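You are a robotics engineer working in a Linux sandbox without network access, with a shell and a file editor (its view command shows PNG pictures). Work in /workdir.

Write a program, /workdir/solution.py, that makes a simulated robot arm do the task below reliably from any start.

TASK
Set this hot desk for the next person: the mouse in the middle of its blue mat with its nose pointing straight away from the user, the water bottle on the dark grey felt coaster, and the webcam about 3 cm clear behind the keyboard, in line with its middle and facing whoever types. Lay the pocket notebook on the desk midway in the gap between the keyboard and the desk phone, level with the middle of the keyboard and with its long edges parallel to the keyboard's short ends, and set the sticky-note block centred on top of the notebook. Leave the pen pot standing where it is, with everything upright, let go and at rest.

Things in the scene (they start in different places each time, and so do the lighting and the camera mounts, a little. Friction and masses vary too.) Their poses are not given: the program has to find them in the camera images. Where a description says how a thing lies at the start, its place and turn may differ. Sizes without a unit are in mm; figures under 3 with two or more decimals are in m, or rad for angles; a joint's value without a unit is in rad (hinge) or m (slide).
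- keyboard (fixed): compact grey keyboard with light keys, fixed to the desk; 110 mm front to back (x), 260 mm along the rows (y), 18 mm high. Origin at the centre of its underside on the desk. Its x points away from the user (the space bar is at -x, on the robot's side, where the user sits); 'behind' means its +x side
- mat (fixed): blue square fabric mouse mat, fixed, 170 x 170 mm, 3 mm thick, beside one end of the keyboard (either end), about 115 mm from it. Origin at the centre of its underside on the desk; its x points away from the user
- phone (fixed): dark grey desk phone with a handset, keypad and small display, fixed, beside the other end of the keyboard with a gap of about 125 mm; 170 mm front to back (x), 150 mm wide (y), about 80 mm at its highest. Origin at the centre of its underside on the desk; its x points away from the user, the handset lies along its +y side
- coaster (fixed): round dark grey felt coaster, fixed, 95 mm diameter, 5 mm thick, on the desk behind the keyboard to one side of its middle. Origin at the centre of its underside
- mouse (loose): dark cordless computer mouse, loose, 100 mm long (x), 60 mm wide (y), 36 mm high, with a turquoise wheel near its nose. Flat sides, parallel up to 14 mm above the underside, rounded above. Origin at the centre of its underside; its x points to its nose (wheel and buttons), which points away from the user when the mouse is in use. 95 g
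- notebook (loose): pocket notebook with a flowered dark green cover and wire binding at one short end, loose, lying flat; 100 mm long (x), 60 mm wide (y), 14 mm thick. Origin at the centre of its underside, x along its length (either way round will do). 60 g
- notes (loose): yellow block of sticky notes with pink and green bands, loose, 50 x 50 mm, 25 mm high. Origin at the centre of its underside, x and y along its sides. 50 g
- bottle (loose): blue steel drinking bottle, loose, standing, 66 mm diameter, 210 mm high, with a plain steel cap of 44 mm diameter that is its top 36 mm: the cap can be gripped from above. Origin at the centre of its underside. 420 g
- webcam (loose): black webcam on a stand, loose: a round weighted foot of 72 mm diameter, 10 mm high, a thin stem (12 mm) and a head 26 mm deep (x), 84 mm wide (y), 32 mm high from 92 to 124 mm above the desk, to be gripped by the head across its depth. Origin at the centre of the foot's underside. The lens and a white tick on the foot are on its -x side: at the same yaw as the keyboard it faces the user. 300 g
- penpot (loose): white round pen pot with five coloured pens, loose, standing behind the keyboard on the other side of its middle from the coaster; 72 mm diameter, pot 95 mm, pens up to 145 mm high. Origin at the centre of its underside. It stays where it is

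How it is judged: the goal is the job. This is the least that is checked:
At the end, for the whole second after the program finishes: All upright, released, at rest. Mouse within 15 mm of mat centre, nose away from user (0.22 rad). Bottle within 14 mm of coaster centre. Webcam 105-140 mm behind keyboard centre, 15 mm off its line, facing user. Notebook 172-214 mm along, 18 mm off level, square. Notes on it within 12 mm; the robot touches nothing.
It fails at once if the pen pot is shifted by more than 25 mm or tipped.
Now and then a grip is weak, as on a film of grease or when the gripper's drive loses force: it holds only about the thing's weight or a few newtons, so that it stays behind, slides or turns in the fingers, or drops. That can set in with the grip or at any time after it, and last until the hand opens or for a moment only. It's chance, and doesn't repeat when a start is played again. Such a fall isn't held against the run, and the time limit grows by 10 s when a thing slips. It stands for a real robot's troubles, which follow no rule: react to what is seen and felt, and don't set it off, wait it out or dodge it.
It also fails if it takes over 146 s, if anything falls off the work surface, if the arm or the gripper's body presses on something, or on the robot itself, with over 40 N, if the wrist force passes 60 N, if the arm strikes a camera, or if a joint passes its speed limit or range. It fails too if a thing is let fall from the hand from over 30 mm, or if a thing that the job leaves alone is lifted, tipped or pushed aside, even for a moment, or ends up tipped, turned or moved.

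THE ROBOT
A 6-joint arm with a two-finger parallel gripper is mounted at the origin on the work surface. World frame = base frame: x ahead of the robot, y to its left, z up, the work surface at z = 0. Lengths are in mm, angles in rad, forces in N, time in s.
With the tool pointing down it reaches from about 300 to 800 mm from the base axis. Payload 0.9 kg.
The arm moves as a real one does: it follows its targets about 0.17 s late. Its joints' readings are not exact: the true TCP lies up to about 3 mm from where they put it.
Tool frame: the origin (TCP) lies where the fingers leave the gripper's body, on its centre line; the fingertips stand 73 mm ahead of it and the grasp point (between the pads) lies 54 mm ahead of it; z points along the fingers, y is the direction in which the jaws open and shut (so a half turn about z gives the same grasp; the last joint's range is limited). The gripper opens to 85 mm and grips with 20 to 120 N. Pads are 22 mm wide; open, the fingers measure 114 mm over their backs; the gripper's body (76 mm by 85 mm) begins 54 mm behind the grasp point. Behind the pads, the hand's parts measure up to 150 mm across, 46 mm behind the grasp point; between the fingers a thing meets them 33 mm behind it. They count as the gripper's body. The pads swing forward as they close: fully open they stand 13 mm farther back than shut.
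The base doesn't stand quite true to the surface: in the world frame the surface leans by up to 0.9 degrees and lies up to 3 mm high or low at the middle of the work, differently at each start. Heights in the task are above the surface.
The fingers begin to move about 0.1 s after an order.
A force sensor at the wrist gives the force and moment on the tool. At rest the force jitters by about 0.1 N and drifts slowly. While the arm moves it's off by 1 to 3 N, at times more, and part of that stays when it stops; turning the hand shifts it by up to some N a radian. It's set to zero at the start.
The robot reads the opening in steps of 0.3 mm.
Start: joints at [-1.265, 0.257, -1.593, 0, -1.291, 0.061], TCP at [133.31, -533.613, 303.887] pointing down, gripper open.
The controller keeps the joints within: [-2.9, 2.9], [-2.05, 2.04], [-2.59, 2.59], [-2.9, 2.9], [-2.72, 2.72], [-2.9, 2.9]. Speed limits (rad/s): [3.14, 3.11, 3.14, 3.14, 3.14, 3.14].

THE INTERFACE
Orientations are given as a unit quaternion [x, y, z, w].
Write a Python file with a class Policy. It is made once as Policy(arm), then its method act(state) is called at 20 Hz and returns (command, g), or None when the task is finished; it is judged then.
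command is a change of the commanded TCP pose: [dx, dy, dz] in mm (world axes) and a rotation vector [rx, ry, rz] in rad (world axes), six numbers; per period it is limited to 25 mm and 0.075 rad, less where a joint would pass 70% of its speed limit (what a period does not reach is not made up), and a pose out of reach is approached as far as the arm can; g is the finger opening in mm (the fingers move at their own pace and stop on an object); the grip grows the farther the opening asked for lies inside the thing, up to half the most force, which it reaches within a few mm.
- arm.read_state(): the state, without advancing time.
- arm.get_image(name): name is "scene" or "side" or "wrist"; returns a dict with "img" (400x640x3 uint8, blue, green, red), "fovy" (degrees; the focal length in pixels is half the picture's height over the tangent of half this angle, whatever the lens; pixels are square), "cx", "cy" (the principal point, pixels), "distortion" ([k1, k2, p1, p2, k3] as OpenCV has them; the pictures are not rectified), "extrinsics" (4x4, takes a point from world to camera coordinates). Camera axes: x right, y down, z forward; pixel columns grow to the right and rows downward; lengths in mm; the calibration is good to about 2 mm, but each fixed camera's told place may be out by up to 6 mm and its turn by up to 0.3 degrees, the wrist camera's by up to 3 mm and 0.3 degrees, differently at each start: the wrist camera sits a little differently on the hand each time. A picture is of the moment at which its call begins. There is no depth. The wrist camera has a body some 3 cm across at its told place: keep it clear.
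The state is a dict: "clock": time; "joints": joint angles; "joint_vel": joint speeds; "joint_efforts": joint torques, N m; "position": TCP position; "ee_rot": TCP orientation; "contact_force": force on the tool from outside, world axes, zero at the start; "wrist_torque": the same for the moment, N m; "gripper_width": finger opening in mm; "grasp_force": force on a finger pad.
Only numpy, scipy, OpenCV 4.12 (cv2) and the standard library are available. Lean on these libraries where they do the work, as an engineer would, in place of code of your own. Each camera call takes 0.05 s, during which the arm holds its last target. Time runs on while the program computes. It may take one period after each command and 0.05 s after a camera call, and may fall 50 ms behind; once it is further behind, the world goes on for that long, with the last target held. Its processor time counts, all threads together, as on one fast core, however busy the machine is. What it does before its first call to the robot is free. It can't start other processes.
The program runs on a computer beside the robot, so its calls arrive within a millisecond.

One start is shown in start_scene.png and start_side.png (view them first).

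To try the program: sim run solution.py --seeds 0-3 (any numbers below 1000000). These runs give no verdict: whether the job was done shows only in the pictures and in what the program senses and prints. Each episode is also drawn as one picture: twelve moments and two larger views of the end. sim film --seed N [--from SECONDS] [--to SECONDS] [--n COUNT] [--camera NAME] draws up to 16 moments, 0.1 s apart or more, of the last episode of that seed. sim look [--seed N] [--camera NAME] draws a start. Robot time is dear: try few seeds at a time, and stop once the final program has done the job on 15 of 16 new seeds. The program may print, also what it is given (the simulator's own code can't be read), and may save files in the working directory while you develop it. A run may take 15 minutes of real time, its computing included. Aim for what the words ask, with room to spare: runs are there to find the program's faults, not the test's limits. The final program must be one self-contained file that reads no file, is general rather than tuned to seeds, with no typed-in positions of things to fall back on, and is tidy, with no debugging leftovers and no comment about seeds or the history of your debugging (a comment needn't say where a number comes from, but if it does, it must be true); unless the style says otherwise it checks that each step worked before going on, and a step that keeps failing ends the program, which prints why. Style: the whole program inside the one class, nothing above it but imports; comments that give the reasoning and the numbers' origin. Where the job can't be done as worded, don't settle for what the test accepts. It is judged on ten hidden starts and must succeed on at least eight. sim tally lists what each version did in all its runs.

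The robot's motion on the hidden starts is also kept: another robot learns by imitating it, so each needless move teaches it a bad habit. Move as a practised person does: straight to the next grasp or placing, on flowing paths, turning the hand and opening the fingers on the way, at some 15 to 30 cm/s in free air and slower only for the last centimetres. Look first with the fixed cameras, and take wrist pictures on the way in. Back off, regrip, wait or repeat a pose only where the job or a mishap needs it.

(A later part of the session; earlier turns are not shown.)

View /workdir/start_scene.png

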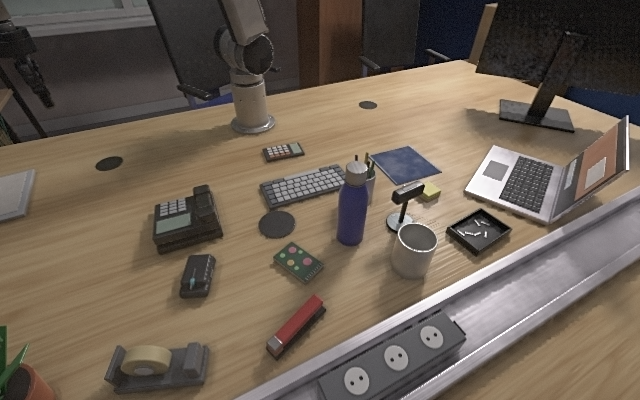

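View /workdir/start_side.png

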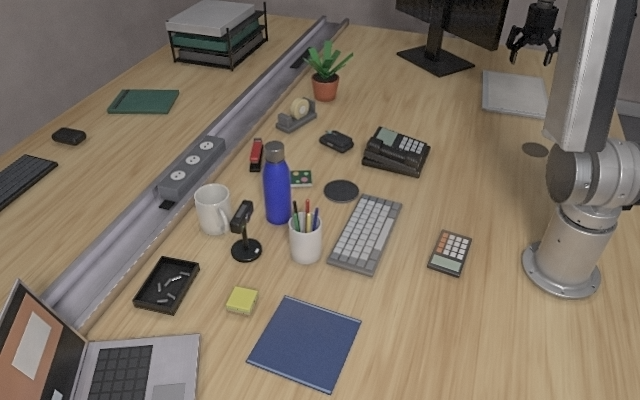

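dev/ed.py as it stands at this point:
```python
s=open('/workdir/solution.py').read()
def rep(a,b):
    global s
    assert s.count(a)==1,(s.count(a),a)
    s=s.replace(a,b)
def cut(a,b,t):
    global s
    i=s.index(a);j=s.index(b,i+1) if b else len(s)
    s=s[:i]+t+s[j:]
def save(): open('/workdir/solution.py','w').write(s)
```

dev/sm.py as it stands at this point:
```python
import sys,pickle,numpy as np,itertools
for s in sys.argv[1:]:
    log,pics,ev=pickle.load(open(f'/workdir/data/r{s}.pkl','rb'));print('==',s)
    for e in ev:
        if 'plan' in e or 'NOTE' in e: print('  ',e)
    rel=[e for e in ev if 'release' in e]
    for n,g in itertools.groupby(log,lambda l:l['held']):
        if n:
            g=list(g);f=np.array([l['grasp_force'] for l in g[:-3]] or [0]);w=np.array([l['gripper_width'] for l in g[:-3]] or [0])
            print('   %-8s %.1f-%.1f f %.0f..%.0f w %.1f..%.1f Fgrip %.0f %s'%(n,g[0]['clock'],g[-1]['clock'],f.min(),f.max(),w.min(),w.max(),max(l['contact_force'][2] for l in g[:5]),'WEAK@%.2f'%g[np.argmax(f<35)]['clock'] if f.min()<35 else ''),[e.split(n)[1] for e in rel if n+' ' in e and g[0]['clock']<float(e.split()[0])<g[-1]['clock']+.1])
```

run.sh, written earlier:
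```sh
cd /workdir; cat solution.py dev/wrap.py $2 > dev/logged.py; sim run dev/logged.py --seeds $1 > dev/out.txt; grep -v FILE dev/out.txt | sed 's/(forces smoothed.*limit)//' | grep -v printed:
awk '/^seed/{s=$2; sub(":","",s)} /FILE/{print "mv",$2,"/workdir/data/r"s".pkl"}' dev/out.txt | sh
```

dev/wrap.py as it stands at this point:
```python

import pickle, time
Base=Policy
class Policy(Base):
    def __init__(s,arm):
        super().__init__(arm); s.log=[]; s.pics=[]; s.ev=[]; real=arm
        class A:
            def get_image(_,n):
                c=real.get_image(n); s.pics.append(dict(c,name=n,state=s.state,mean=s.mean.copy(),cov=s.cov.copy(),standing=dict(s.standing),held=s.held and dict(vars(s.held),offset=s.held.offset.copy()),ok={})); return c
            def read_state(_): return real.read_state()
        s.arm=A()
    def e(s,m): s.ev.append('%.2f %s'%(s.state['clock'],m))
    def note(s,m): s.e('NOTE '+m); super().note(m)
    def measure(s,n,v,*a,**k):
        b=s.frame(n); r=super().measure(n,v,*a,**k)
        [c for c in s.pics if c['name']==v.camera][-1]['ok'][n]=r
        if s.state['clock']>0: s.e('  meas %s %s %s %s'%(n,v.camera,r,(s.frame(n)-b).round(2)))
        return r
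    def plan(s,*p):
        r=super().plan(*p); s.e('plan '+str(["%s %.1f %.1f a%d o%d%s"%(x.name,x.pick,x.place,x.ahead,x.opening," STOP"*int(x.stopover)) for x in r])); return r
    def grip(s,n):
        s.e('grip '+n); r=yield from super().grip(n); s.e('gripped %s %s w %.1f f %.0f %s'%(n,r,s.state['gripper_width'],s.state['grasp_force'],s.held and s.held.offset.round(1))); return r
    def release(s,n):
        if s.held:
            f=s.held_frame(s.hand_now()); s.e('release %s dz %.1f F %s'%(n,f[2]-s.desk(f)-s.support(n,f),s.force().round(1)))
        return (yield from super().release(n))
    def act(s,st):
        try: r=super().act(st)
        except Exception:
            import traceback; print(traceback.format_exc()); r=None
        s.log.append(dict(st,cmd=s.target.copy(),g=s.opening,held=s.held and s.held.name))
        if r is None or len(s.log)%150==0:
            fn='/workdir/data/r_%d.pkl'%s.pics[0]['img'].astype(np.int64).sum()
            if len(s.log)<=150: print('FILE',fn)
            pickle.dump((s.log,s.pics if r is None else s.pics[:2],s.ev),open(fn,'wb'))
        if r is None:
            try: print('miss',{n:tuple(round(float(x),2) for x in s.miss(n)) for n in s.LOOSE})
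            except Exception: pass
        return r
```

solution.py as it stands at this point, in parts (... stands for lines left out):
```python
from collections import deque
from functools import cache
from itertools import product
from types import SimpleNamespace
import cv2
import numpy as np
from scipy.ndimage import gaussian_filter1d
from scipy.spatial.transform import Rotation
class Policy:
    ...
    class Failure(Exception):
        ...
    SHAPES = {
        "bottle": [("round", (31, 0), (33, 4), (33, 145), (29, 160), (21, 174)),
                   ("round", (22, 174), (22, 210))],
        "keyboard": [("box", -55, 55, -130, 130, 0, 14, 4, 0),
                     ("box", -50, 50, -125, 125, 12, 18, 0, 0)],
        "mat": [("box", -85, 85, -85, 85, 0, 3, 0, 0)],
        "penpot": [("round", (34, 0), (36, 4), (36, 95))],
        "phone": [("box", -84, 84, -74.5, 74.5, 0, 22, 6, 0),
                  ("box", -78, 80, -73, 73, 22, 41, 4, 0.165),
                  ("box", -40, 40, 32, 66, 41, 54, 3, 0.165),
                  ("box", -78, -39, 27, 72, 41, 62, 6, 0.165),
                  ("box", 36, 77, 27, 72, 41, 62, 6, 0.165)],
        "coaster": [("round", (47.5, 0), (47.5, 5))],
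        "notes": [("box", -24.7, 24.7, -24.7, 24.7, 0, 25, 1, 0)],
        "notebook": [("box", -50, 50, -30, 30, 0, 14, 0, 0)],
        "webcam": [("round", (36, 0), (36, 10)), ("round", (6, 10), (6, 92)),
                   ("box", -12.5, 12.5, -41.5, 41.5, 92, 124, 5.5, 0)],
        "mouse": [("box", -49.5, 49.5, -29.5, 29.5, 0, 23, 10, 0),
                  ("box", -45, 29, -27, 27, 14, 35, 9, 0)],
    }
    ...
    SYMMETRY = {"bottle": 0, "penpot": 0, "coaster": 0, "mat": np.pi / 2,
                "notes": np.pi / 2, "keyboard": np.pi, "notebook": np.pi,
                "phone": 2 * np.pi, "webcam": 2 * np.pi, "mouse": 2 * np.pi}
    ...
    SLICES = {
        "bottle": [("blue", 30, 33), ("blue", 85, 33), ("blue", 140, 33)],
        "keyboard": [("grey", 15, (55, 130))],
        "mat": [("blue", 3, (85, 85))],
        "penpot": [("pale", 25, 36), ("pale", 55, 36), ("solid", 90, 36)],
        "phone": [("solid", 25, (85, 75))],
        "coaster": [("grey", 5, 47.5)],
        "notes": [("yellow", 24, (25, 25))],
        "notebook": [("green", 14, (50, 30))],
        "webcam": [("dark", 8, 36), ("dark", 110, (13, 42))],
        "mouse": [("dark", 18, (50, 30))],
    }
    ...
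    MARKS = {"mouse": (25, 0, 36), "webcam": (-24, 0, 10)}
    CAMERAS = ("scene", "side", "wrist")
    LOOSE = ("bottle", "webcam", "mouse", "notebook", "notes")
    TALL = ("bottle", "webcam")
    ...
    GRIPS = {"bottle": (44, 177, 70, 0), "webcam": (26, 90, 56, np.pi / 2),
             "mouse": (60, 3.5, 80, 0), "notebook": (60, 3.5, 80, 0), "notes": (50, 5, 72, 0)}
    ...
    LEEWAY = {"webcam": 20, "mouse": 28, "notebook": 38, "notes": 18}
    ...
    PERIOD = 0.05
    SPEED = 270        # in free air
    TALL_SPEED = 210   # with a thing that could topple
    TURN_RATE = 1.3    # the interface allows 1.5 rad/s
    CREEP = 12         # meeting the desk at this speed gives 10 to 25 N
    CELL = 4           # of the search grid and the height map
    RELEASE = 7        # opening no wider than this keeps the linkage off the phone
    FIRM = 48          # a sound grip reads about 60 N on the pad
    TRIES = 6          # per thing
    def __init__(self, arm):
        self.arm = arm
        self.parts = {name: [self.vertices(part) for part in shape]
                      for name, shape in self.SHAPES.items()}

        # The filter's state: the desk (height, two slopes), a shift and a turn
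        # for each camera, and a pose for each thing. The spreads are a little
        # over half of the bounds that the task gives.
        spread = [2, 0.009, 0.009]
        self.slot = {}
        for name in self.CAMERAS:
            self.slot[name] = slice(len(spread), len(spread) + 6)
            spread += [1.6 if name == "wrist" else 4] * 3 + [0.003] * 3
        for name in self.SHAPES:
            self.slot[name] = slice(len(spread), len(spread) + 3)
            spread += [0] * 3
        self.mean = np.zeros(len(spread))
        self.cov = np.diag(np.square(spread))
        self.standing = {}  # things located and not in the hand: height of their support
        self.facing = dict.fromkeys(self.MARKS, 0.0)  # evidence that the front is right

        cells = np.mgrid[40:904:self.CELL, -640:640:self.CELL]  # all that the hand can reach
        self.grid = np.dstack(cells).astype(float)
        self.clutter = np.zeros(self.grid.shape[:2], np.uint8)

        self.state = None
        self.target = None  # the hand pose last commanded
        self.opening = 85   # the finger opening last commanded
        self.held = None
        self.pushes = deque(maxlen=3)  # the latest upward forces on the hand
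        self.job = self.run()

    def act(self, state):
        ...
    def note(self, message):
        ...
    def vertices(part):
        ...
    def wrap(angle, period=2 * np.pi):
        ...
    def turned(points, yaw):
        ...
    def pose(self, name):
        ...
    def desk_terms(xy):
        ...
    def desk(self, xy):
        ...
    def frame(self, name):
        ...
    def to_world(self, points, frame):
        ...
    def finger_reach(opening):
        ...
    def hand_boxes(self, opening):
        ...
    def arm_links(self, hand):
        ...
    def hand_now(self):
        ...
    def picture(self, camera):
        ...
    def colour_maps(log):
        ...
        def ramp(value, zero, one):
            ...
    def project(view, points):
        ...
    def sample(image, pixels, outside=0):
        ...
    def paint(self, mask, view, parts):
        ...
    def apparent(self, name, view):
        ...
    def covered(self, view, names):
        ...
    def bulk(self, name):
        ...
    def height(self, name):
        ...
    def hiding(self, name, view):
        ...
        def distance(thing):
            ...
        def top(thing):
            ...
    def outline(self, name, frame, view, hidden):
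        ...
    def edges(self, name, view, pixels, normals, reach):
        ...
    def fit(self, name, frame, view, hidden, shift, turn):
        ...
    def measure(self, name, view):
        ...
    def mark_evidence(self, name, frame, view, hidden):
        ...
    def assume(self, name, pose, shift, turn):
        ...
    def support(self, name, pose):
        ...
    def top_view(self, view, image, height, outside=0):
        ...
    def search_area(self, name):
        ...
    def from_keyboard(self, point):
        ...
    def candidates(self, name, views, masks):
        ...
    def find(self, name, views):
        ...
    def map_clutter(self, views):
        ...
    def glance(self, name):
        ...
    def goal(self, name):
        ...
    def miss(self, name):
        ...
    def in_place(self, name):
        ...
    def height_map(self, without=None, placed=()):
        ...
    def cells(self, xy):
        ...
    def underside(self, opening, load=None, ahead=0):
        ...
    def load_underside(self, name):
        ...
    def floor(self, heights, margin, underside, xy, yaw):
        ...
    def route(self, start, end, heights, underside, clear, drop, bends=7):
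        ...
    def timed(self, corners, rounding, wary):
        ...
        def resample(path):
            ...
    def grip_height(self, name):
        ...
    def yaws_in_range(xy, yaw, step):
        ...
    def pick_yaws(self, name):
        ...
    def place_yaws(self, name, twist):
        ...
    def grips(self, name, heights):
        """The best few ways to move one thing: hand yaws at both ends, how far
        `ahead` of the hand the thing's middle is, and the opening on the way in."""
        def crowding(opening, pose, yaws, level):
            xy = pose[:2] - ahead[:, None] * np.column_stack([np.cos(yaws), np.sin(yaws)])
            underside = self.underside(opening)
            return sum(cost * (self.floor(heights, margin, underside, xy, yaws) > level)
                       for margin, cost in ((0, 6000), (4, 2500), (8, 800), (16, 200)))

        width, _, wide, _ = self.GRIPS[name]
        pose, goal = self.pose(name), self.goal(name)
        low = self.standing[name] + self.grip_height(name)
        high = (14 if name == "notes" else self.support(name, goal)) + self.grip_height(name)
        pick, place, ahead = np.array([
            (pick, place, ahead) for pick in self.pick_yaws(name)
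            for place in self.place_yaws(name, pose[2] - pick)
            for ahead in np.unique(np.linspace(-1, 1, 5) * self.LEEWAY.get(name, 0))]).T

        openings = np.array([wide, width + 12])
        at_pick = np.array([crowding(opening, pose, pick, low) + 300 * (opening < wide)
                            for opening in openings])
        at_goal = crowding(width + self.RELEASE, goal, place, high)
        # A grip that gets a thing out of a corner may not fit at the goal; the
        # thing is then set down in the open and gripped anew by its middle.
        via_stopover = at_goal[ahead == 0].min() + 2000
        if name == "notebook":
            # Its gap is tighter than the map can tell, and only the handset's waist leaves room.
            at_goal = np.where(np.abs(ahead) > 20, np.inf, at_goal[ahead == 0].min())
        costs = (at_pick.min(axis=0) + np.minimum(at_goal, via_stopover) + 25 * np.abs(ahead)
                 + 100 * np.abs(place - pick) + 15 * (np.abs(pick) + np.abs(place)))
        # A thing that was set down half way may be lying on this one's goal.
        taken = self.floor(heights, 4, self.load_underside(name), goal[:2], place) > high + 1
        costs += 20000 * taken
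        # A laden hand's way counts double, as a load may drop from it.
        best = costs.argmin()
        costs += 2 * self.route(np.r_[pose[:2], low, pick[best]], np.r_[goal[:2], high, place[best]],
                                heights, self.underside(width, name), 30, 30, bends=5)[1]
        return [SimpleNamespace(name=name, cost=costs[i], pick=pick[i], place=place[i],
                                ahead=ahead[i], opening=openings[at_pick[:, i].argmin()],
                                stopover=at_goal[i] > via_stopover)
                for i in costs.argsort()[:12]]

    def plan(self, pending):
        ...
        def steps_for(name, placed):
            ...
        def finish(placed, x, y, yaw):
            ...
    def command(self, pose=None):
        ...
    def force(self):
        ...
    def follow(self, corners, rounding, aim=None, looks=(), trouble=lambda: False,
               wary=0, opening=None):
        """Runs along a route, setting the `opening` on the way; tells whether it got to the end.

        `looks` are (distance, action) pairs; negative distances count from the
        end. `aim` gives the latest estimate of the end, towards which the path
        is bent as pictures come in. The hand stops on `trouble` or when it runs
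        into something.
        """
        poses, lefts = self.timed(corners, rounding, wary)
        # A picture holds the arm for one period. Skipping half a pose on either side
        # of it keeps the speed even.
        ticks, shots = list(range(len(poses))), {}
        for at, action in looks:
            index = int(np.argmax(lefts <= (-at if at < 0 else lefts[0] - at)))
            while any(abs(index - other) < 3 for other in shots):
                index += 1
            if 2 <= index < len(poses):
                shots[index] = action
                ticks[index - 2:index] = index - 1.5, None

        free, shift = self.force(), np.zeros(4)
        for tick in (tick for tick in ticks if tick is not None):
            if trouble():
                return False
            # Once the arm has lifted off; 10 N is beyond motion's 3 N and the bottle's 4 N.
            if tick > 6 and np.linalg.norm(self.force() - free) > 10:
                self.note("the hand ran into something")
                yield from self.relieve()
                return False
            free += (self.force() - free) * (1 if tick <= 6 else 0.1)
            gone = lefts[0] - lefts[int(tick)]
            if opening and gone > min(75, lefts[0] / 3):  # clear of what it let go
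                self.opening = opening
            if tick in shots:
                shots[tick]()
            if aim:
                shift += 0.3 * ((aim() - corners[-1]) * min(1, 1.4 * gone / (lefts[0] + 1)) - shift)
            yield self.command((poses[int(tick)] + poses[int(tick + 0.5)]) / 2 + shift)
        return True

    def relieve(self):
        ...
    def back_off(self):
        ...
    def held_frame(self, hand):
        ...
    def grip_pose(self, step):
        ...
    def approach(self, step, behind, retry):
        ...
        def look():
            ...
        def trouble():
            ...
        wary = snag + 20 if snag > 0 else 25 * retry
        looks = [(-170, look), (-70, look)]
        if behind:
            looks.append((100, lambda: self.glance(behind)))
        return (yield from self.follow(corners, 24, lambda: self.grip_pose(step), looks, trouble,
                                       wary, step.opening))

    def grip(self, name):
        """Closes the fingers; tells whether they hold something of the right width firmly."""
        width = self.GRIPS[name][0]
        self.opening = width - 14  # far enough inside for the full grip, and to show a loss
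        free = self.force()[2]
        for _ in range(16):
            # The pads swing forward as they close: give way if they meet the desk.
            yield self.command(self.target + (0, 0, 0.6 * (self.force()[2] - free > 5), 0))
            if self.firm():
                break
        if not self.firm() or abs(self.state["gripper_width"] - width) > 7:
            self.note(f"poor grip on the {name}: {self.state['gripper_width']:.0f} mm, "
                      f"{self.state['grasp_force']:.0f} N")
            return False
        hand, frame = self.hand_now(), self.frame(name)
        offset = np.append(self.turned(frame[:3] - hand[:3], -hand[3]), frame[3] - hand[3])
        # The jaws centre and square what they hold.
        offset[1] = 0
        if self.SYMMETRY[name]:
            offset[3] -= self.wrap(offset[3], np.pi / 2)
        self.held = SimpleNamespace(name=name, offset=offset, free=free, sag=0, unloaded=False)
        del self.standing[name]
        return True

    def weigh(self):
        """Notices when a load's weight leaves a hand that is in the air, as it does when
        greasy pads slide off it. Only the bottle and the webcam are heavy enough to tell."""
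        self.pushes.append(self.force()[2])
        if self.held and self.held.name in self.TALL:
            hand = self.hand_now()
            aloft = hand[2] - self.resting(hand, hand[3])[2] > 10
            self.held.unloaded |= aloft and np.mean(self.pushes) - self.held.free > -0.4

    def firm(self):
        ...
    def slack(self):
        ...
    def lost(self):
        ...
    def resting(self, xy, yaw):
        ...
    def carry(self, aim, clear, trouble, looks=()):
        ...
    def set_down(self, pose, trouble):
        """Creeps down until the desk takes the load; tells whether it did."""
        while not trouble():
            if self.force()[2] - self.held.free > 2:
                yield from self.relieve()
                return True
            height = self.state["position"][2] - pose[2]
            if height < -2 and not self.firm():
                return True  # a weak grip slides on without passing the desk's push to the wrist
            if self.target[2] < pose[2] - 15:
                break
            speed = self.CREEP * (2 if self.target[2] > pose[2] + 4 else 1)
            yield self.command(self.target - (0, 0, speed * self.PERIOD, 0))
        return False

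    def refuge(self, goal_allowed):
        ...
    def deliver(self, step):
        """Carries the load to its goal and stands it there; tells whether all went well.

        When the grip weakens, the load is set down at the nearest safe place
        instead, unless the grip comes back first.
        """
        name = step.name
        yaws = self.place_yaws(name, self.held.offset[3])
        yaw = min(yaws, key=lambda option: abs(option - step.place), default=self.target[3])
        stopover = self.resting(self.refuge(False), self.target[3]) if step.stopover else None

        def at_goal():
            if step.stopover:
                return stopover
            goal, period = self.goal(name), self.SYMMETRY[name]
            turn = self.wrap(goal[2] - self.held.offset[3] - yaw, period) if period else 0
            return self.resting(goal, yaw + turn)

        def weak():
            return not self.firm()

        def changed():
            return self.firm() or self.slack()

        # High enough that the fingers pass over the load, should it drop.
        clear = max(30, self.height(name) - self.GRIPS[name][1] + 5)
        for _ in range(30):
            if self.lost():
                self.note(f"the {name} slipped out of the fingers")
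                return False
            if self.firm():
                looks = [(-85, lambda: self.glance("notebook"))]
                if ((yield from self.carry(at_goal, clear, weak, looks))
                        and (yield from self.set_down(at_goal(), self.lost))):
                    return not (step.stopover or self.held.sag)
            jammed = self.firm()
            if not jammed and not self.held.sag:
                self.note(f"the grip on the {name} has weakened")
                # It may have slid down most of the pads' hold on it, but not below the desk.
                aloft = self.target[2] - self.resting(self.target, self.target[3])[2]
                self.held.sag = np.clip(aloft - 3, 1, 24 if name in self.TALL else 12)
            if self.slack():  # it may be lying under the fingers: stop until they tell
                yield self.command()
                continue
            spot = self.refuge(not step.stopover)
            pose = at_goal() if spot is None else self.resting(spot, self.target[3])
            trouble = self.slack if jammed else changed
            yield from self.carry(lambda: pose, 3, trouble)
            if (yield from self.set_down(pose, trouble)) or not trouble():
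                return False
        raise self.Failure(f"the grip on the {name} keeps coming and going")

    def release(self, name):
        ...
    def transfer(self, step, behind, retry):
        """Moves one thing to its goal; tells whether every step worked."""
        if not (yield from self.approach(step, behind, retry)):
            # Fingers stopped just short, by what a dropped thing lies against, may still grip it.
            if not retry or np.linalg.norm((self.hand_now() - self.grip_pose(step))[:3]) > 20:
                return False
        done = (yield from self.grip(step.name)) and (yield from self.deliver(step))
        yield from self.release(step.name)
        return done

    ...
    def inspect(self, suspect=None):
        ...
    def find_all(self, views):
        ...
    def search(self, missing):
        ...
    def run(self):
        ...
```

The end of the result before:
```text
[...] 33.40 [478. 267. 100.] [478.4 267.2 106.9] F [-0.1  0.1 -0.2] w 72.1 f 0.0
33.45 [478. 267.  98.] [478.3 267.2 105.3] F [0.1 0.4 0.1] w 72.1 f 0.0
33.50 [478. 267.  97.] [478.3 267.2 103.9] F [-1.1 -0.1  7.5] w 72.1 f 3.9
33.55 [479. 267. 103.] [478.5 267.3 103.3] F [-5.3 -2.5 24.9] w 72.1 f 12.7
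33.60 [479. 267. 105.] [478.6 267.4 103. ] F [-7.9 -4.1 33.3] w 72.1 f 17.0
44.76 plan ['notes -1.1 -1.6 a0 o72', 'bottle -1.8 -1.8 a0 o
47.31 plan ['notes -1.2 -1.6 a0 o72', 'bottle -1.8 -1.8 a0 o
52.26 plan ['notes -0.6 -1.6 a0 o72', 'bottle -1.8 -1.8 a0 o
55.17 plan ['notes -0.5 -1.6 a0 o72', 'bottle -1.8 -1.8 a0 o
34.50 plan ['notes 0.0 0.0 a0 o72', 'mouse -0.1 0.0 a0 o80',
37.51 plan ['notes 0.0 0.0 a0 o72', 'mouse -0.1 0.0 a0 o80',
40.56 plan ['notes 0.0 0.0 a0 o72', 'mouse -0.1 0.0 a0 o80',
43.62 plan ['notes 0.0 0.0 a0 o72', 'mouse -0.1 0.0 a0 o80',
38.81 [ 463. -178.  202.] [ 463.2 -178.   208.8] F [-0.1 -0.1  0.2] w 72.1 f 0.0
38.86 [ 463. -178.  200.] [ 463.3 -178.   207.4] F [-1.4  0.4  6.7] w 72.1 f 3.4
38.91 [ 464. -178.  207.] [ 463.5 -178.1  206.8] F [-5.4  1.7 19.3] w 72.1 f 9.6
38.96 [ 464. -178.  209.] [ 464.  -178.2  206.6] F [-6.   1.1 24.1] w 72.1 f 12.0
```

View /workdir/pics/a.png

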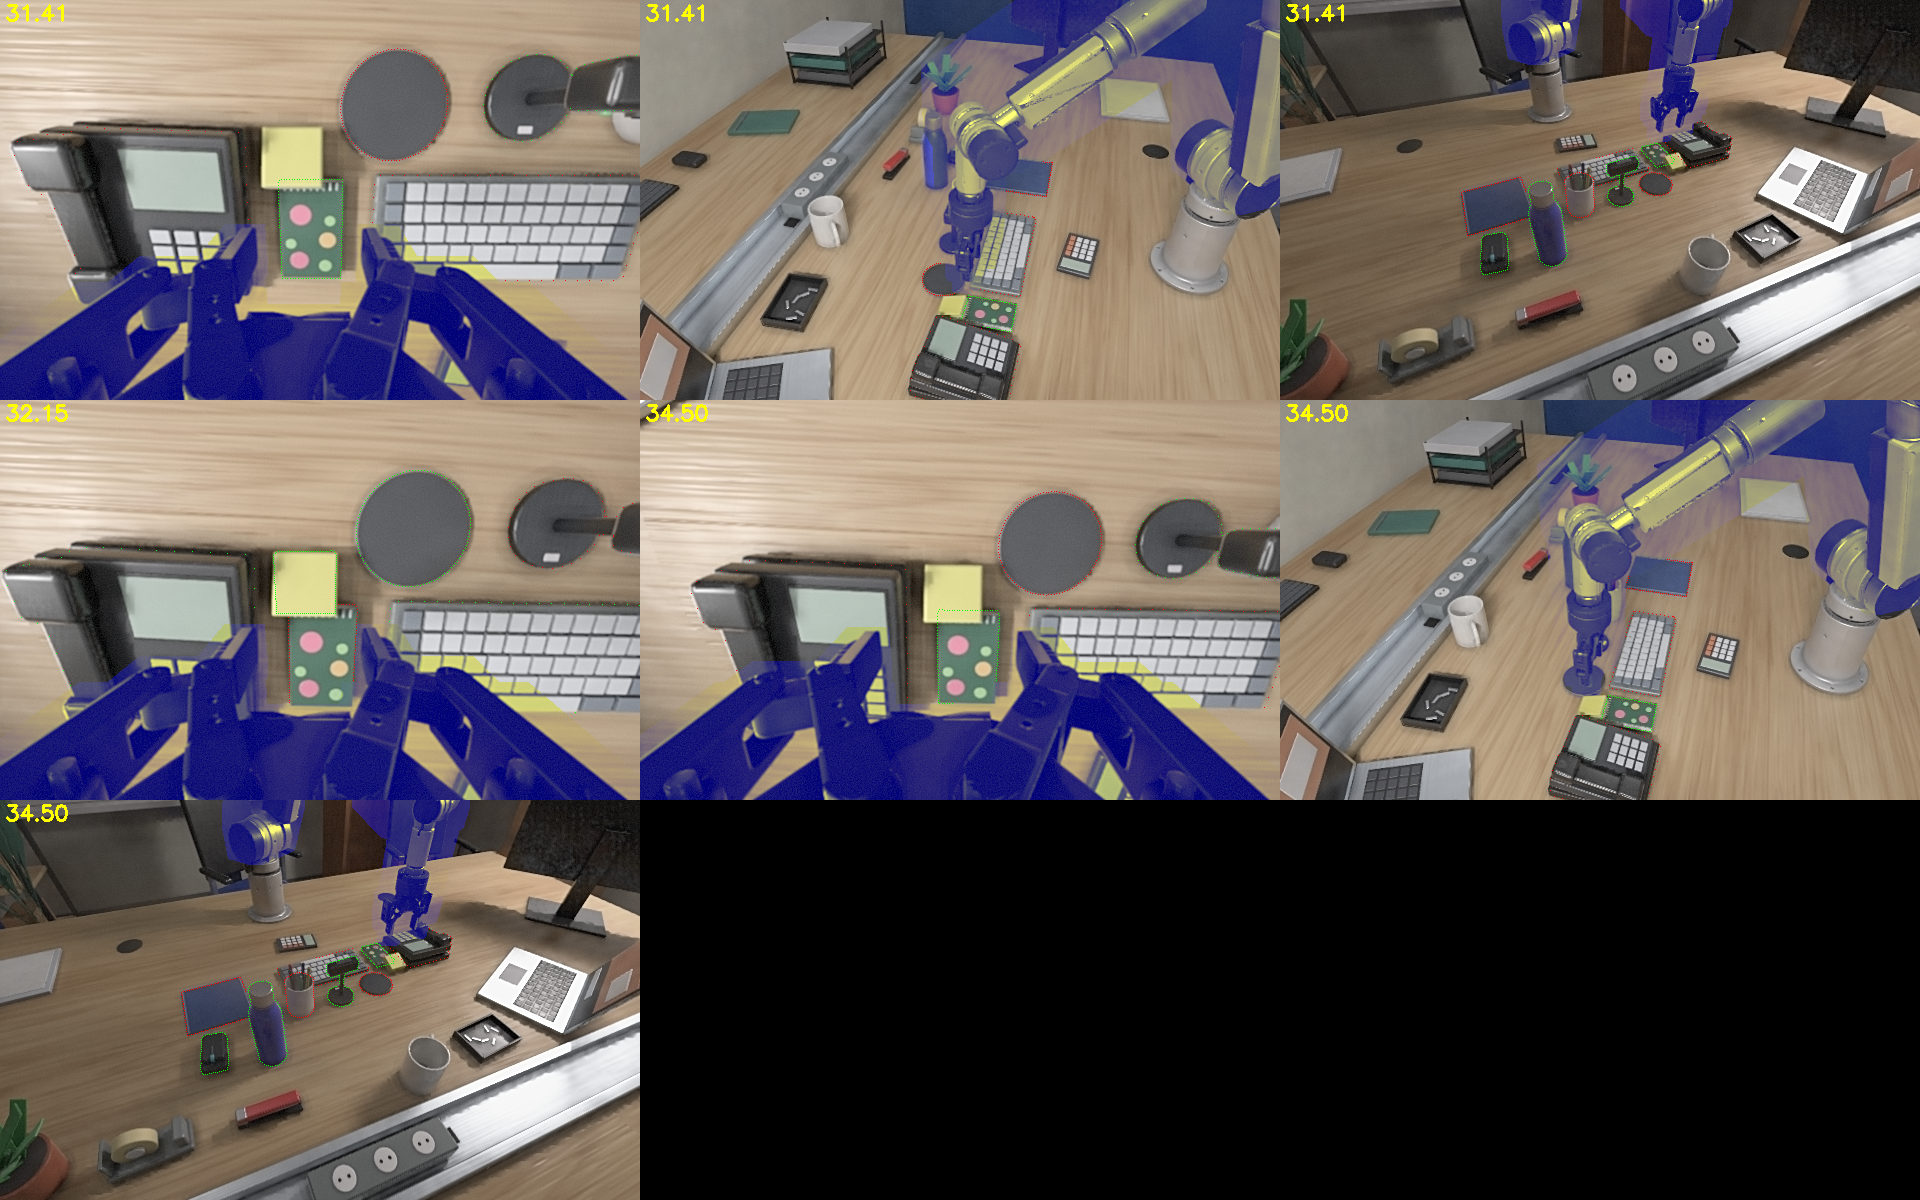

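```bash
cd /workdir/dev; python3 - <<'E'
from ed import *
cut('''            underside = self.underside(opening)
            return sum(''','        width, _, wide','''            underside, total = self.underside(opening), 0
            for margin, cost in ((0, 6000), (4, 2500), (8, 800), (16, 200)):
                short = self.floor(heights, margin, underside, xy, yaws) - level
                # Of grips that are all blocked, the one that gets deepest may still hold.
                total += (short > 0) * (cost + 200 * short * (margin <= 4))
            return total

''')
rep('20000 * taken','1e6 * taken')
cut('            if not jammed and not self.held.sag','            if self.slack():','''            if not jammed:
                if not self.held.shaken:
                    self.note(f"the grip on the {name} has weakened")
                self.held.shaken = True
                # It may have slid down most of the pads' hold on it, but not below the desk.
                aloft = self.target[2] - self.resting(self.target, self.target[3])[2]
                self.held.sag = max(self.held.sag, min(aloft - 3, overlap - 3, 24))
''')
rep('''        clear = max(30, self.height(name) - self.GRIPS[name][1] + 5)''','''        overlap = self.height(name) - self.GRIPS[name][1]
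        clear = max(30, overlap + 5)''')
rep('step.stopover or self.held.sag','step.stopover or self.held.shaken')
rep('''        self.held = SimpleNamespace(name=name, offset=offset, free=free, sag=0, unloaded=False)''','''        # `sag` is how much lower than that it may hang: after a mishap it may have lain askew.
        self.held = SimpleNamespace(name=name, offset=offset, sag=6 * retry,
                                    shaken=False, unloaded=False)''')
rep('def grip(self, name):','def grip(self, name, retry):');rep('self.grip(step.name)','self.grip(step.name, retry)')
rep('''        free = self.force()[2]
''','')
rep('''            yield self.command(self.target + (0, 0, 0.6 * (self.force()[2] - free > 5), 0))''','''            yield self.command(self.target + (0, 0, 0.6 * (self.pushes[-1] > 5), 0))''')
rep('self.pushes.append(self.force()[2])','self.pushes.append(self.force()[2] - self.tare)')
rep('np.mean(self.pushes) - self.held.free','np.mean(self.pushes)')
rep('self.force()[2] - self.held.free > 2','self.pushes[-1] > 2')
rep('''        self.pushes = deque(maxlen=3)  # the latest upward forces on the hand''','''        self.tare = 0       # the sensor's upward force with the hand empty and in the air
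        self.pushes = deque(maxlen=3)  # the latest upward forces, less the tare''')
rep('''            gone = lefts''','''            if tick > 6 and not self.held:
                self.tare += 0.2 * np.clip(self.pushes[-1], -1.5, 1.5)
            gone = lefts''')
save()
E
sed -i 's/def grip(s,n):/def grip(s,n,*a):/; s/super().grip(n)/super().grip(n,*a)/' wrap.py
for s in 25 48; do sh run.sh $s dev/fault.py | grep -v -e weakened -e drawn -e '^1 run'; done;  python3 sm.py 25 48 | grep -v -e NOTE -e plan; sed -n '/--- planning/,$p' ../solution.py
```

```text
seed 25: stopped at 36.52 s: the force at the wrist passed 60 N (36.52 s, 2.26 s of it while the program computed)
  peaks : {'wrist_N': 61.34, 'joint_speed': 0.55}
    7.1 s: the mouse slipped out of the fingers
    16.4 s: the notebook slipped out of the fingers
    26.6 s: the notes slipped out of the fingers
    30.5 s: the hand ran into something
    36.3 s: the hand ran into something
seed 48: ran (58.58 s, 2.33 s of it while the program computed)
  peaks : {'wrist_N': 27.81, 'joint_speed': 0.44}
    17.4 s: the notebook slipped out of the fingers
    26.7 s: the notes slipped out of the fingers
    57.1 s: the desk is set
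    miss {'bottle': (1.98, 0.0), 'webcam': (2.53, 0.0), 'mouse': (0.81, 0.01), 'notebook': (2.09, 0.0), 'notes': (4.22, 0.03)}
== 25
   mouse    5.8-7.3 f 0..70 w 46.0..63.0 Fgrip 19 WEAK@6.81 [' dz 42.4 F [-0.4  0.1  0. ]']
   mouse    10.9-13.0 f 65..66 w 59.1..59.1 Fgrip 15  [' dz 0.4 F [-1.8 -0.8  9. ]']
   notebook 15.1-16.6 f 0..64 w 46.0..63.0 Fgrip 2 WEAK@16.12 [' dz 41.7 F [-0.3 -0.   0.1]']
   notebook 20.0-23.0 f 60..65 w 58.2..58.8 Fgrip 39  [' dz 2.4 F [-1.7  1.3 18.7]']
   notes    25.3-26.8 f 0..66 w 36.1..53.1 Fgrip 18 WEAK@26.34 [' dz 103.7 F [-0.1  0.3 -0. ]']
== 48
   webcam   5.2-8.3 f 6..62 w 25.3..25.8 Fgrip 5 WEAK@6.18 [' dz -0.2 F [-2.7 -0.1  8.2]']
   webcam   11.8-13.7 f 61..63 w 25.3..25.3 Fgrip 4  [' dz 0.0 F [-3.2 -0.5  9.8]']
   notebook 16.1-17.6 f 0..64 w 46.0..63.0 Fgrip 23 WEAK@17.11 [' dz 42.7 F [-0.4  0.4  0.1]']
   notebook 21.0-23.2 f 61..66 w 57.9..58.2 Fgrip 26  [' dz 0.5 F [-3.5 -1.  20.2]']
   notes    25.4-26.9 f 0..65 w 36.1..53.1 Fgrip 2 WEAK@26.48 [' dz 33.4 F [-0.8  0.5 -0.2]']
   notes    30.2-32.1 f 62..63 w 49.1..49.1 Fgrip 11  [' dz -0.1 F [-2.9 -0.6 14.8]']
   mouse    35.7-37.6 f 0..66 w 52.3..63.0 Fgrip 1 WEAK@36.77 [' dz 26.2 F [-0.   2.9 16.2]']
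   bottle   40.9-44.0 f 2..63 w 42.6..44.0 Fgrip 16 WEAK@41.89 [' dz -0.4 F [-0.7  1.   3.7]']
   bottle   47.0-49.8 f 61..63 w 42.6..42.6 Fgrip 16  [' dz -1.1 F [-0.5 -0.5  5.5]']
   mouse    54.5-56.1 f 64..67 w 58.8..58.8 Fgrip 29  [' dz 0.0 F [-3.2  3.  18.6]']
    # -------------------------------------------------------------- planning

    def height_map(self, without=None, placed=()):
        """Heights above the desk, with the `placed` things imagined at their goals."""
        heights = self.clutter.copy()
        for name in self.standing:
            if name == without:
                continue
            pose = self.goal(name) if name in placed else self.pose(name)
            level = self.support(name, pose) if name in placed else self.standing[name]
            for part, shape in zip(self.bulk(name), self.SHAPES[name]):
                corners = np.column_stack(self.cells(self.turned(part[:, :2], pose[2]) + pose[:2]))
                low, high = corners.min(axis=0), corners.max(axis=0) + 1
                window = np.s_[low[0]:high[0], low[1]:high[1]]
                inside = cv2.fillConvexPoly(np.zeros(high - low, np.uint8),
                                            cv2.convexHull(corners[:, ::-1] - low[::-1]), 1)
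                rise = shape[-1] if shape[0] == "box" else 0
                top = (level + np.max(part[:, 2] - rise * part[:, 0])
                       + rise * (self.grid[window] - pose[:2]) @ self.turned((1, 0), pose[2]))
                heights[window] = np.maximum(heights[window], inside * top)
        return heights

    def cells(self, xy):
        index = ((xy - self.grid[0, 0]) / self.CELL + 0.5).astype(np.int32)
        return tuple(np.clip(index[..., axis], 0, self.grid.shape[axis] - 1) for axis in (0, 1))

    def underside(self, opening, load=None, ahead=0):
        """Points under the hand, its camera and a load centred `ahead` of it, about the TCP."""
        # The camera's 3 cm body lies 68 mm out from the TCP and 69 mm above it.
        boxes = self.hand_boxes(opening) + [(50, 86, -22, 22, 46, 86)]
        points = [(x, y, low) for x0, x1, y0, y1, low, _ in boxes
                  for x in np.linspace(x0, x1, int((x1 - x0) / 25) + 2)
                  for y in np.linspace(y0, y1, int((y1 - y0) / 25) + 2)]
        if load:
            points += list(self.load_underside(load) + (ahead, 0, 0))
        return np.array(points)

    def load_underside(self, name):
        points = []
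        for part in self.parts[name]:
            rim = cv2.approxPolyDP(cv2.convexHull(part[:, :2].astype(np.float32)), 3, True)[:, 0]
            rim = np.vstack([rim, (rim + np.roll(rim, 1, axis=0)) / 2, (0, 0)])
            points += [(x, y, part[:, 2].min() - self.grip_height(name))
                       for x, y in self.turned(rim, self.GRIPS[name][3])]
        return np.array(points)

    def floor(self, heights, margin, underside, xy, yaw):
        """The lowest TCP heights above the desk that keep a sideways margin to everything."""
        size = 2 * round(margin / self.CELL) + 1
        heights = cv2.dilate(heights, cv2.getStructuringElement(cv2.MORPH_ELLIPSE, (size, size)))
        around = (underside[:, 0] + 1j * underside[:, 1]) * np.exp(1j * np.asarray(yaw))[..., None]
        places = xy[..., None, :] + np.stack([around.real, around.imag], -1)
        return np.max(heights[self.cells(places)] - underside[:, 2], axis=-1)

    def route(self, start, end, heights, underside, clear, drop, bends=7):
        """The cheapest way of a fan of curves: up, over or round, and down.

        It passes `clear` above things and comes down at least `drop` at the end.
        Returns the corner points and the cost, which is the length plus
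        the height gained: a low way over bare desk is the safer one for a load.
        """
        u = np.linspace(0, 1, 4 * bends + 5)[:, None]
        chord = end[:2] - start[:2]
        length = np.linalg.norm(chord)
        sideways = self.turned(chord, np.pi / 2) / max(length, 220)
        pulls = np.array(list(product(np.linspace(-180, 180, bends), repeat=2)))
        bulge = pulls @ np.hstack([3 * u * (1 - u) ** 2, 3 * u * u * (1 - u)]).T  # cubic Bezier
        xy = start[:2] + u * chord + bulge[..., None] * sideways
        yaw = start[3] + (end[3] - start[3]) * (u * u * (3 - 2 * u) + u)[:, 0] / 2
        z = self.floor(heights, 16, underside, xy, yaw) + clear
        z += np.linspace(self.desk(start), self.desk(end), len(u))
        z[:, 0] = np.maximum(z[:, 0], start[2])
        z[:, -1] = np.maximum(z[:, -1], end[2] + drop)
        radius = np.linalg.norm(xy, axis=2)
        cost = (np.linalg.norm(np.diff(xy, axis=1), axis=2).sum(axis=1)
                + 2 * z.max(axis=1) - start[2] - end[2] + 0.1 * np.abs(pulls).sum(axis=1)
                + np.maximum(z.mean(axis=1) - max(start[2], end[2]), 0) * 3
                + 20 * np.abs(radius - np.clip(radius, 320, 770)).max(axis=1))
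        best = cost.argmin()
        # A string pulled taut over the needed heights, so the hand never dips between things.
        profile = np.column_stack([np.arange(len(u)), z[best]])
        hull = cv2.convexHull(np.float32([*profile, (0, -1), (len(u) - 1, -1)]))[:, 0]
        taut = np.interp(profile[:, 0], *np.unique(hull[hull[:, 1] > 0], axis=0).T)
        return np.vstack([start, np.column_stack([xy[best], taut, yaw]), end]), cost[best]

    def timed(self, corners, rounding, wary):
        """Rounds a route's corners and returns one pose per period, with the distance left.

        The last `wary` mm are slow enough to stop on an unexpected touch.
        """
        def resample(path):
            lengths = np.linalg.norm(np.diff(path, axis=0) * (1, 1, 1, 60), axis=1)
            along = np.append(0, np.cumsum(lengths + 1e-6))
            at = np.linspace(0, along[-1], int(along[-1]) + 3)
            return np.column_stack([np.interp(at, along, axis) for axis in path.T]), at

        # Mirroring the path through its ends keeps them in place under the blur.
        pad = int(4 * rounding)
        path = np.pad(resample(corners)[0], ((pad, pad), (0, 0)), "reflect", reflect_type="odd")
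        path, along = resample(gaussian_filter1d(path, rounding, axis=0)[pad:-pad])
        left = along[-1] - along
        turning = np.abs(np.gradient(path[:, 3], along)) + 1e-9
        tall = self.held and self.held.name in self.TALL
        speed = np.minimum.reduce([
            np.full(len(path), self.TALL_SPEED if tall else self.SPEED),
            self.TURN_RATE / turning,
            np.sqrt(20 ** 2 + 2 * 700 * along),                       # speeding up
            np.sqrt(30 ** 2 + 2 * 450 * np.maximum(left - wary, 0)),  # braking
            self.CREEP + 6 * left])                                   # letting the arm catch up
        times = np.append(0, np.cumsum(2 * np.diff(along) / (speed[1:] + speed[:-1])))
        ticks = np.linspace(0, times[-1], int(times[-1] / self.PERIOD) + 2)[1:]
        return (np.column_stack([np.interp(ticks, times, axis) for axis in path.T]),
                np.interp(ticks, times, left))

    def grip_height(self, name):
        """The TCP above a gripped thing's underside."""
        width, tips, _, _ = self.GRIPS[name]
        return tips + self.finger_reach(width)

    @staticmethod
    def yaws_in_range(xy, yaw, step):
        """Of yaw + n * step, those that keep the last joint inside its 2.9 rad."""
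        bearing = np.arctan2(xy[1], xy[0])
        first = bearing - 2.75 + (yaw - bearing + 2.75) % step
        return np.arange(first, bearing + 2.75, step)

    def pick_yaws(self, name):
        pose = self.pose(name)
        step = min(self.SYMMETRY[name], np.pi) or np.pi / 6
        return self.yaws_in_range(pose, pose[2] + self.GRIPS[name][3], step)

    def place_yaws(self, name, twist):
        """Hand yaws that set a thing down right if it is turned by `twist` in the hand."""
        goal = self.goal(name)
        return self.yaws_in_range(goal, goal[2] - twist, self.SYMMETRY[name] or np.pi / 6)

    def grips(self, name, heights):
        """The best few ways to move one thing: hand yaws at both ends, how far
        `ahead` of the hand the thing's middle is, and the opening on the way in."""
        def crowding(opening, pose, yaws, level):
            xy = pose[:2] - ahead[:, None] * np.column_stack([np.cos(yaws), np.sin(yaws)])
            underside, total = self.underside(opening), 0
            for margin, cost in ((0, 6000), (4, 2500), (8, 800), (16, 200)):
                short = self.floor(heights, margin, underside, xy, yaws) - level
                # Of grips that are all blocked, the one that gets deepest may still hold.
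                total += (short > 0) * (cost + 200 * short * (margin <= 4))
            return total

        width, _, wide, _ = self.GRIPS[name]
        pose, goal = self.pose(name), self.goal(name)
        low = self.standing[name] + self.grip_height(name)
        high = (14 if name == "notes" else self.support(name, goal)) + self.grip_height(name)
        pick, place, ahead = np.array([
            (pick, place, ahead) for pick in self.pick_yaws(name)
            for place in self.place_yaws(name, pose[2] - pick)
            for ahead in np.unique(np.linspace(-1, 1, 5) * self.LEEWAY.get(name, 0))]).T

        openings = np.array([wide, width + 12])
        at_pick = np.array([crowding(opening, pose, pick, low) + 300 * (opening < wide)
                            for opening in openings])
        at_goal = crowding(width + self.RELEASE, goal, place, high)
        # A grip that gets a thing out of a corner may not fit at the goal; the
        # thing is then set down in the open and gripped anew by its middle.
        via_stopover = at_goal[ahead == 0].min() + 2000
        if name == "notebook":
            # Its gap is tighter than the map can tell, and only the handset's waist leaves room.
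            at_goal = np.where(np.abs(ahead) > 20, np.inf, at_goal[ahead == 0].min())
        costs = (at_pick.min(axis=0) + np.minimum(at_goal, via_stopover) + 25 * np.abs(ahead)
                 + 100 * np.abs(place - pick) + 15 * (np.abs(pick) + np.abs(place)))
        # A thing that was set down half way may be lying on this one's goal.
        taken = self.floor(heights, 4, self.load_underside(name), goal[:2], place) > high + 1
        costs += 1e6 * taken
        # A laden hand's way counts double, as a load may drop from it.
        best = costs.argmin()
        costs += 2 * self.route(np.r_[pose[:2], low, pick[best]], np.r_[goal[:2], high, place[best]],
                                heights, self.underside(width, name), 30, 30, bends=5)[1]
        return [SimpleNamespace(name=name, cost=costs[i], pick=pick[i], place=place[i],
                                ahead=ahead[i], opening=openings[at_pick[:, i].argmin()],
                                stopover=at_goal[i] > via_stopover)
                for i in costs.argsort()[:12]]

    def plan(self, pending):
        """The cheapest order and grips, as a list of steps.

        Costs are in mm of travel. A hand that comes close to a neighbour costs
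        far more than a detour, so things that are in the way get moved first.
        """
        @cache
        def steps_for(name, placed):
            return self.grips(name, self.height_map(name, placed))

        @cache
        def finish(placed, x, y, yaw):
            options = []
            for name in pending:
                if name in placed or name == "notes" and "notebook" in set(pending) - placed:
                    continue
                way = np.linalg.norm(self.pose(name)[:2] - (x, y))
                for step in steps_for(name, placed):
                    rest, steps = finish(placed | {name}, *goals[name], round(step.place, 3))
                    options.append((way + 100 * abs(step.pick - yaw) + step.cost + rest,
                                    [step] + steps))
            return min(options, key=lambda option: option[0], default=(0, []))

        goals = {name: self.goal(name)[:2] for name in pending}
        return finish(frozenset(), *self.target[[0, 1, 3]])[1]

    # ---------------------------------------------------------------- moving

    def command(self, pose=None):
        """The command that moves the target to a pose, within one period's limits."""
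        change = np.zeros(4) if pose is None else pose - self.target
        change /= max(1, np.linalg.norm(change[:3]) / 24, abs(change[3]) / 0.074)
        self.target = self.target + change
        return np.array([*change[:3], 0, 0, change[3]]), self.opening

    def force(self):
        return np.array(self.state["contact_force"])

    def follow(self, corners, rounding, aim=None, looks=(), trouble=lambda: False,
               wary=0, opening=None):
        """Runs along a route, setting the `opening` on the way; tells whether it got to the end.

        `looks` are (distance, action) pairs; negative distances count from the
        end. `aim` gives the latest estimate of the end, towards which the path
        is bent as pictures come in. The hand stops on `trouble` or when it runs
        into something.
< truncated lines 258-280 >
...) * (1 if tick <= 6 else 0.1)
            if tick > 6 and not self.held:
                self.tare += 0.2 * np.clip(self.pushes[-1], -1.5, 1.5)
            gone = lefts[0] - lefts[int(tick)]
            if opening and gone > min(75, lefts[0] / 3):  # clear of what it let go
                self.opening = opening
            if tick in shots:
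                shots[tick]()
            if aim:
                shift += 0.3 * ((aim() - corners[-1]) * min(1, 1.4 * gone / (lefts[0] + 1)) - shift)
            yield self.command((poses[int(tick)] + poses[int(tick + 0.5)]) / 2 + shift)
        return True

    def relieve(self):
        """Takes the target back to where the arm is, so that it stops pressing."""
        here = self.hand_now()
        while np.linalg.norm(here - self.target) > 0.01:
            yield self.command(here)

    def back_off(self):
        """Lifts the hand off a thing, high enough for the wrist camera to see it whole."""
        end = self.target + (0, 0, np.clip(400 - self.target[2], 20, 90), 0)
        yield from self.follow(np.array([self.target, end]), 5)

    # ---------------------------------------------------------- pick and place

    def held_frame(self, hand):
        return np.append(self.to_world(self.held.offset[:3], hand), hand[3] + self.held.offset[3])

    def grip_pose(self, step):
        """The hand's pose for a step's grip, by the latest estimate of the thing."""
        frame, period = self.frame(step.name), min(self.SYMMETRY[step.name], np.pi)
        square = frame[3] + self.GRIPS[step.name][3]
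        frame[3] = step.pick + (self.wrap(square - step.pick, period) if period else 0)
        return np.append(self.to_world((-step.ahead, 0, self.grip_height(step.name)), frame),
                         frame[3])

    def approach(self, step, behind, retry):
        """Brings the open fingers round a thing; tells whether they got there.

        On the way the wrist camera checks the thing left `behind` and twice
        measures this one.
        """
        name = step.name
        sightings = []

        def look():
            sightings.append(self.glance(name))
            if sightings[1:] == [False] and not sightings[0]:  # get a second opinion
                sightings.append(self.measure(name, self.picture("scene")))

        def trouble():
            return sightings[2:] == [False] or name == "notes" and not self.in_place("notebook")

        heights, end = self.height_map(), self.grip_pose(step)
        underside = self.underside(step.opening)
        # Counting the space between the jaws as hand keeps them from sweeping through a thing.
        corners, _ = self.route(self.target, end, heights,
                                np.vstack([underside, self.underside(0)]), clear=34, drop=75)
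        # Feel the way down past a neighbour that may be touched, and on to a thing
        # that may lie askew after a mishap.
        snag = (self.floor(self.height_map(name), 4, underside, end[:2], end[3])
                + self.desk(end) - end[2])
        wary = snag + 20 if snag > 0 else 25 * retry
        looks = [(-170, look), (-70, look)]
        if behind:
            looks.append((100, lambda: self.glance(behind)))
        return (yield from self.follow(corners, 24, lambda: self.grip_pose(step), looks, trouble,
                                       wary, step.opening))

    def grip(self, name, retry):
        """Closes the fingers; tells whether they hold something of the right width firmly."""
        width = self.GRIPS[name][0]
        self.opening = width - 14  # far enough inside for the full grip, and to show a loss
        for _ in range(16):
            # The pads swing forward as they close: give way if they meet the desk.
            yield self.command(self.target + (0, 0, 0.6 * (self.pushes[-1] > 5), 0))
            if self.firm():
                break
        if not self.firm() or abs(self.state["gripper_width"] - width) > 7:
            self.note(f"poor grip on the {name}: {self.state['gripper_width']:.0f} mm, "
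                      f"{self.state['grasp_force']:.0f} N")
            return False
        hand, frame = self.hand_now(), self.frame(name)
        offset = np.append(self.turned(frame[:3] - hand[:3], -hand[3]), frame[3] - hand[3])
        # The jaws centre and square what they hold.
        offset[1] = 0
        if self.SYMMETRY[name]:
            offset[3] -= self.wrap(offset[3], np.pi / 2)
        # `sag` is how much lower than that it may hang: after a mishap it may have lain askew.
        self.held = SimpleNamespace(name=name, offset=offset, sag=6 * retry,
                                    shaken=False, unloaded=False)
        del self.standing[name]
        return True

    def weigh(self):
        """Notices when a load's weight leaves a hand that is in the air, as it does when
        greasy pads slide off it. Only the bottle and the webcam are heavy enough to tell."""
        self.pushes.append(self.force()[2] - self.tare)
        if self.held and self.held.name in self.TALL:
            hand = self.hand_now()
            aloft = hand[2] - self.resting(hand, hand[3])[2] > 10
            self.held.unloaded |= aloft and np.mean(self.pushes) > -0.4

    def firm(self):
        return self.state["grasp_force"] > self.FIRM and not (self.held and self.held.unloaded)

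    def slack(self):
        return self.state["grasp_force"] < 0.5 or self.lost()

    def lost(self):
        return self.state["gripper_width"] < self.GRIPS[self.held.name][0] - 8

    def resting(self, xy, yaw):
        """The hand's pose when its load, as first gripped, stands at a place."""
        level = self.desk(xy) + self.support(self.held.name, xy)
        return np.append(np.append(xy[:2], level) - self.turned(self.held.offset[:3], yaw), yaw)

    def carry(self, aim, clear, trouble, looks=()):
        """Takes the load to just above where `aim` says; tells whether it got there."""
        name, sag = self.held.name, self.held.sag
        above = (0, 0, 3 + sag, 0)
        corners, _ = self.route(self.target, aim() + above, self.height_map(),
                                self.underside(self.GRIPS[name][0], name, self.held.offset[0]),
                                clear=max(clear, sag + clear / 3), drop=max(clear - sag, 0))
        return (yield from self.follow(corners, 16, lambda: aim() + above, looks, trouble))

    def set_down(self, pose, trouble):
        """Creeps down until the desk takes the load; tells whether it did."""
        while not trouble():
            if self.pushes[-1] > 2:
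                yield from self.relieve()
                return True
            height = self.state["position"][2] - pose[2]
            if height < -2 and not self.firm():
                return True  # a weak grip slides on without passing the desk's push to the wrist
            if self.target[2] < pose[2] - 15:
                break
            speed = self.CREEP * (2 if self.target[2] > pose[2] + 4 else 1)
            yield self.command(self.target - (0, 0, speed * self.PERIOD, 0))
        return False

    def refuge(self, goal_allowed):
        """The nearest place where the load can stand on bare desk and be gripped
        again, or None if its goal will do as well."""
        name = self.held.name
        # The arm lags, so it cannot help running on most of the way to its target.
        stop = self.held_frame(0.3 * self.hand_now() + 0.7 * self.target)[:2]
        offsets = np.array(list(product(range(-160, 161, 10), repeat=2)))
        floor = self.floor(self.height_map(), 12, self.underside(self.GRIPS[name][2], name),
                           stop + offsets, self.target[3])
        usable = ((floor < self.grip_height(name) + 1)
                  & (np.abs(np.linalg.norm(stop + offsets, axis=1) - 550) < 220))
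        distance = np.where(usable, np.linalg.norm(offsets, axis=1), np.inf)
        # Going on to the goal saves a regrip, which is worth a little more way.
        worth = 30 if name in self.TALL else 100
        if goal_allowed and np.linalg.norm(self.goal(name)[:2] - stop) < distance.min() + worth:
            return None
        return stop + offsets[distance.argmin()]

    def deliver(self, step):
        """Carries the load to its goal and stands it there; tells whether all went well.

        When the grip weakens, the load is set down at the nearest safe place
        instead, unless the grip comes back first.
        """
        name = step.name
        yaws = self.place_yaws(name, self.held.offset[3])
        yaw = min(yaws, key=lambda option: abs(option - step.place), default=self.target[3])
        stopover = self.resting(self.refuge(False), self.target[3]) if step.stopover else None

        def at_goal():
            if step.stopover:
                return stopover
            goal, period = self.goal(name), self.SYMMETRY[name]
            turn = self.wrap(goal[2] - self.held.offset[3] - yaw, period) if period else 0
            return self.resting(goal, yaw + turn)

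        def weak():
            return not self.firm()

        def changed():
            return self.firm() or self.slack()

        # High enough that the fingers pass over the load, should it drop.
        overlap = self.height(name) - self.GRIPS[name][1]
        clear = max(30, overlap + 5)
        for _ in range(30):
            if self.lost():
                self.note(f"the {name} slipped out of the fingers")
                return False
            if self.firm():
                looks = [(-85, lambda: self.glance("notebook"))]
                if ((yield from self.carry(at_goal, clear, weak, looks))
                        and (yield from self.set_down(at_goal(), self.lost))):
                    return not (step.stopover or self.held.shaken)
            jammed = self.firm()
            if not jammed:
                if not self.held.shaken:
                    self.note(f"the grip on the {name} has weakened")
                self.held.shaken = True
                # It may have slid down most of the pads' hold on it, but not below the desk.
                aloft = self.target[2] - self.resting(self.target, self.target[3])[2]
                self.held.sag = max(self.held.sag, min(aloft - 3, overlap - 3, 24))
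            if self.slack():  # it may be lying under the fingers: stop until they tell
                yield self.command()
                continue
            spot = self.refuge(not step.stopover)
            pose = at_goal() if spot is None else self.resting(spot, self.target[3])
            trouble = self.slack if jammed else changed
            yield from self.carry(lambda: pose, 3, trouble)
            if (yield from self.set_down(pose, trouble)) or not trouble():
                return False
        raise self.Failure(f"the grip on the {name} keeps coming and going")

    def release(self, name):
        width = self.GRIPS[name][0]
        self.opening = min(max(self.state["gripper_width"], width) + self.RELEASE, 85)
        for _ in range(30):
            yield self.command()
            if self.state["gripper_width"] > self.opening - 4:
                break
        else:
            raise self.Failure(f"the fingers will not let go of the {name}")
        if self.held:
            self.assume(name, self.held_frame(self.hand_now())[[0, 1, 3]], 2.5, 0.035)
            self.held = None

    def transfer(self, step, behind, retry):
        """Moves one thing to its goal; tells whether every step worked."""
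        if not (yield from self.approach(step, behind, retry)):
            # Fingers stopped just short, by what a dropped thing lies against, may still grip it.
            if not retry or np.linalg.norm((self.hand_now() - self.grip_pose(step))[:3]) > 20:
                return False
        done = (yield from self.grip(step.name, retry)) and (yield from self.deliver(step))
        yield from self.release(step.name)
        return done

    # --------------------------------------------------------------- the job

    def inspect(self, suspect=None):
        """Checks the loose things in all three cameras and searches for those that are
        not where they were; returns the missing. The `suspect` is searched for afresh."""
        self.standing.pop(suspect, None)
        views = [self.picture(camera) for camera in reversed(self.CAMERAS)]
        for name in [name for name in self.LOOSE if name in self.standing]:
            slot = self.slot[name]
            self.cov[slot, slot] += np.diag(np.square([1.5, 1.5, 0.02]))
            seen = [self.measure(name, view) for view in views]
            # Glare can spoil one camera's sight of a thing, so it takes two to doubt it.
            if not any(seen) and seen.count(False) > 1:
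                del self.standing[name]
        return self.find_all(views)

    def find_all(self, views):
        """Searches for every thing not yet located; returns the loose ones still missing."""
        for name in self.SHAPES:
            if name not in self.standing and not self.find(name, views) and name not in self.LOOSE:
                raise self.Failure(f"cannot find the {name}")
        return [name for name in self.LOOSE if name not in self.standing]

    def search(self, missing):
        """Looks for missing things from high above: here first, then behind the keyboard."""
        keyboard = self.pose("keyboard")
        spots = [self.target[:2]] + [keyboard[:2] + self.turned((150, along), keyboard[2])
                                     for along in (-200, 200)]
        while missing:
            if not spots:
                raise self.Failure(f"cannot find the {missing[0]} standing upright anywhere")
            end = np.r_[spots.pop(0), 330, 0]
            corners, _ = self.route(self.target, end, self.height_map(),
                                    self.underside(self.opening), clear=34, drop=0)
            yield from self.follow(corners, 24)
            missing = self.inspect()

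    def run(self):
        self.target = self.hand_now()
        views = [self.picture(camera) for camera in ("scene", "side")]
        yield from self.search(self.find_all(views))
        self.map_clutter(views)

        steps, behind = [], None
        tries = dict.fromkeys(self.LOOSE, 0)
        while pending := [name for name in self.LOOSE if not self.in_place(name)]:
            if {step.name for step in steps} != set(pending):
                steps = self.plan(pending)
            step = steps.pop(0)
            name = step.name
            if tries[name] == self.TRIES:
                raise self.Failure(f"the {name} is not in place after {self.TRIES} tries")
            done = yield from self.transfer(step, behind, tries[name] > 0)
            tries[name] += 1
            behind = name
            if not done or not steps:
                yield from self.back_off()
                yield from self.search(self.inspect(None if done else name))
                behind = None
        self.note("the desk is set")
```

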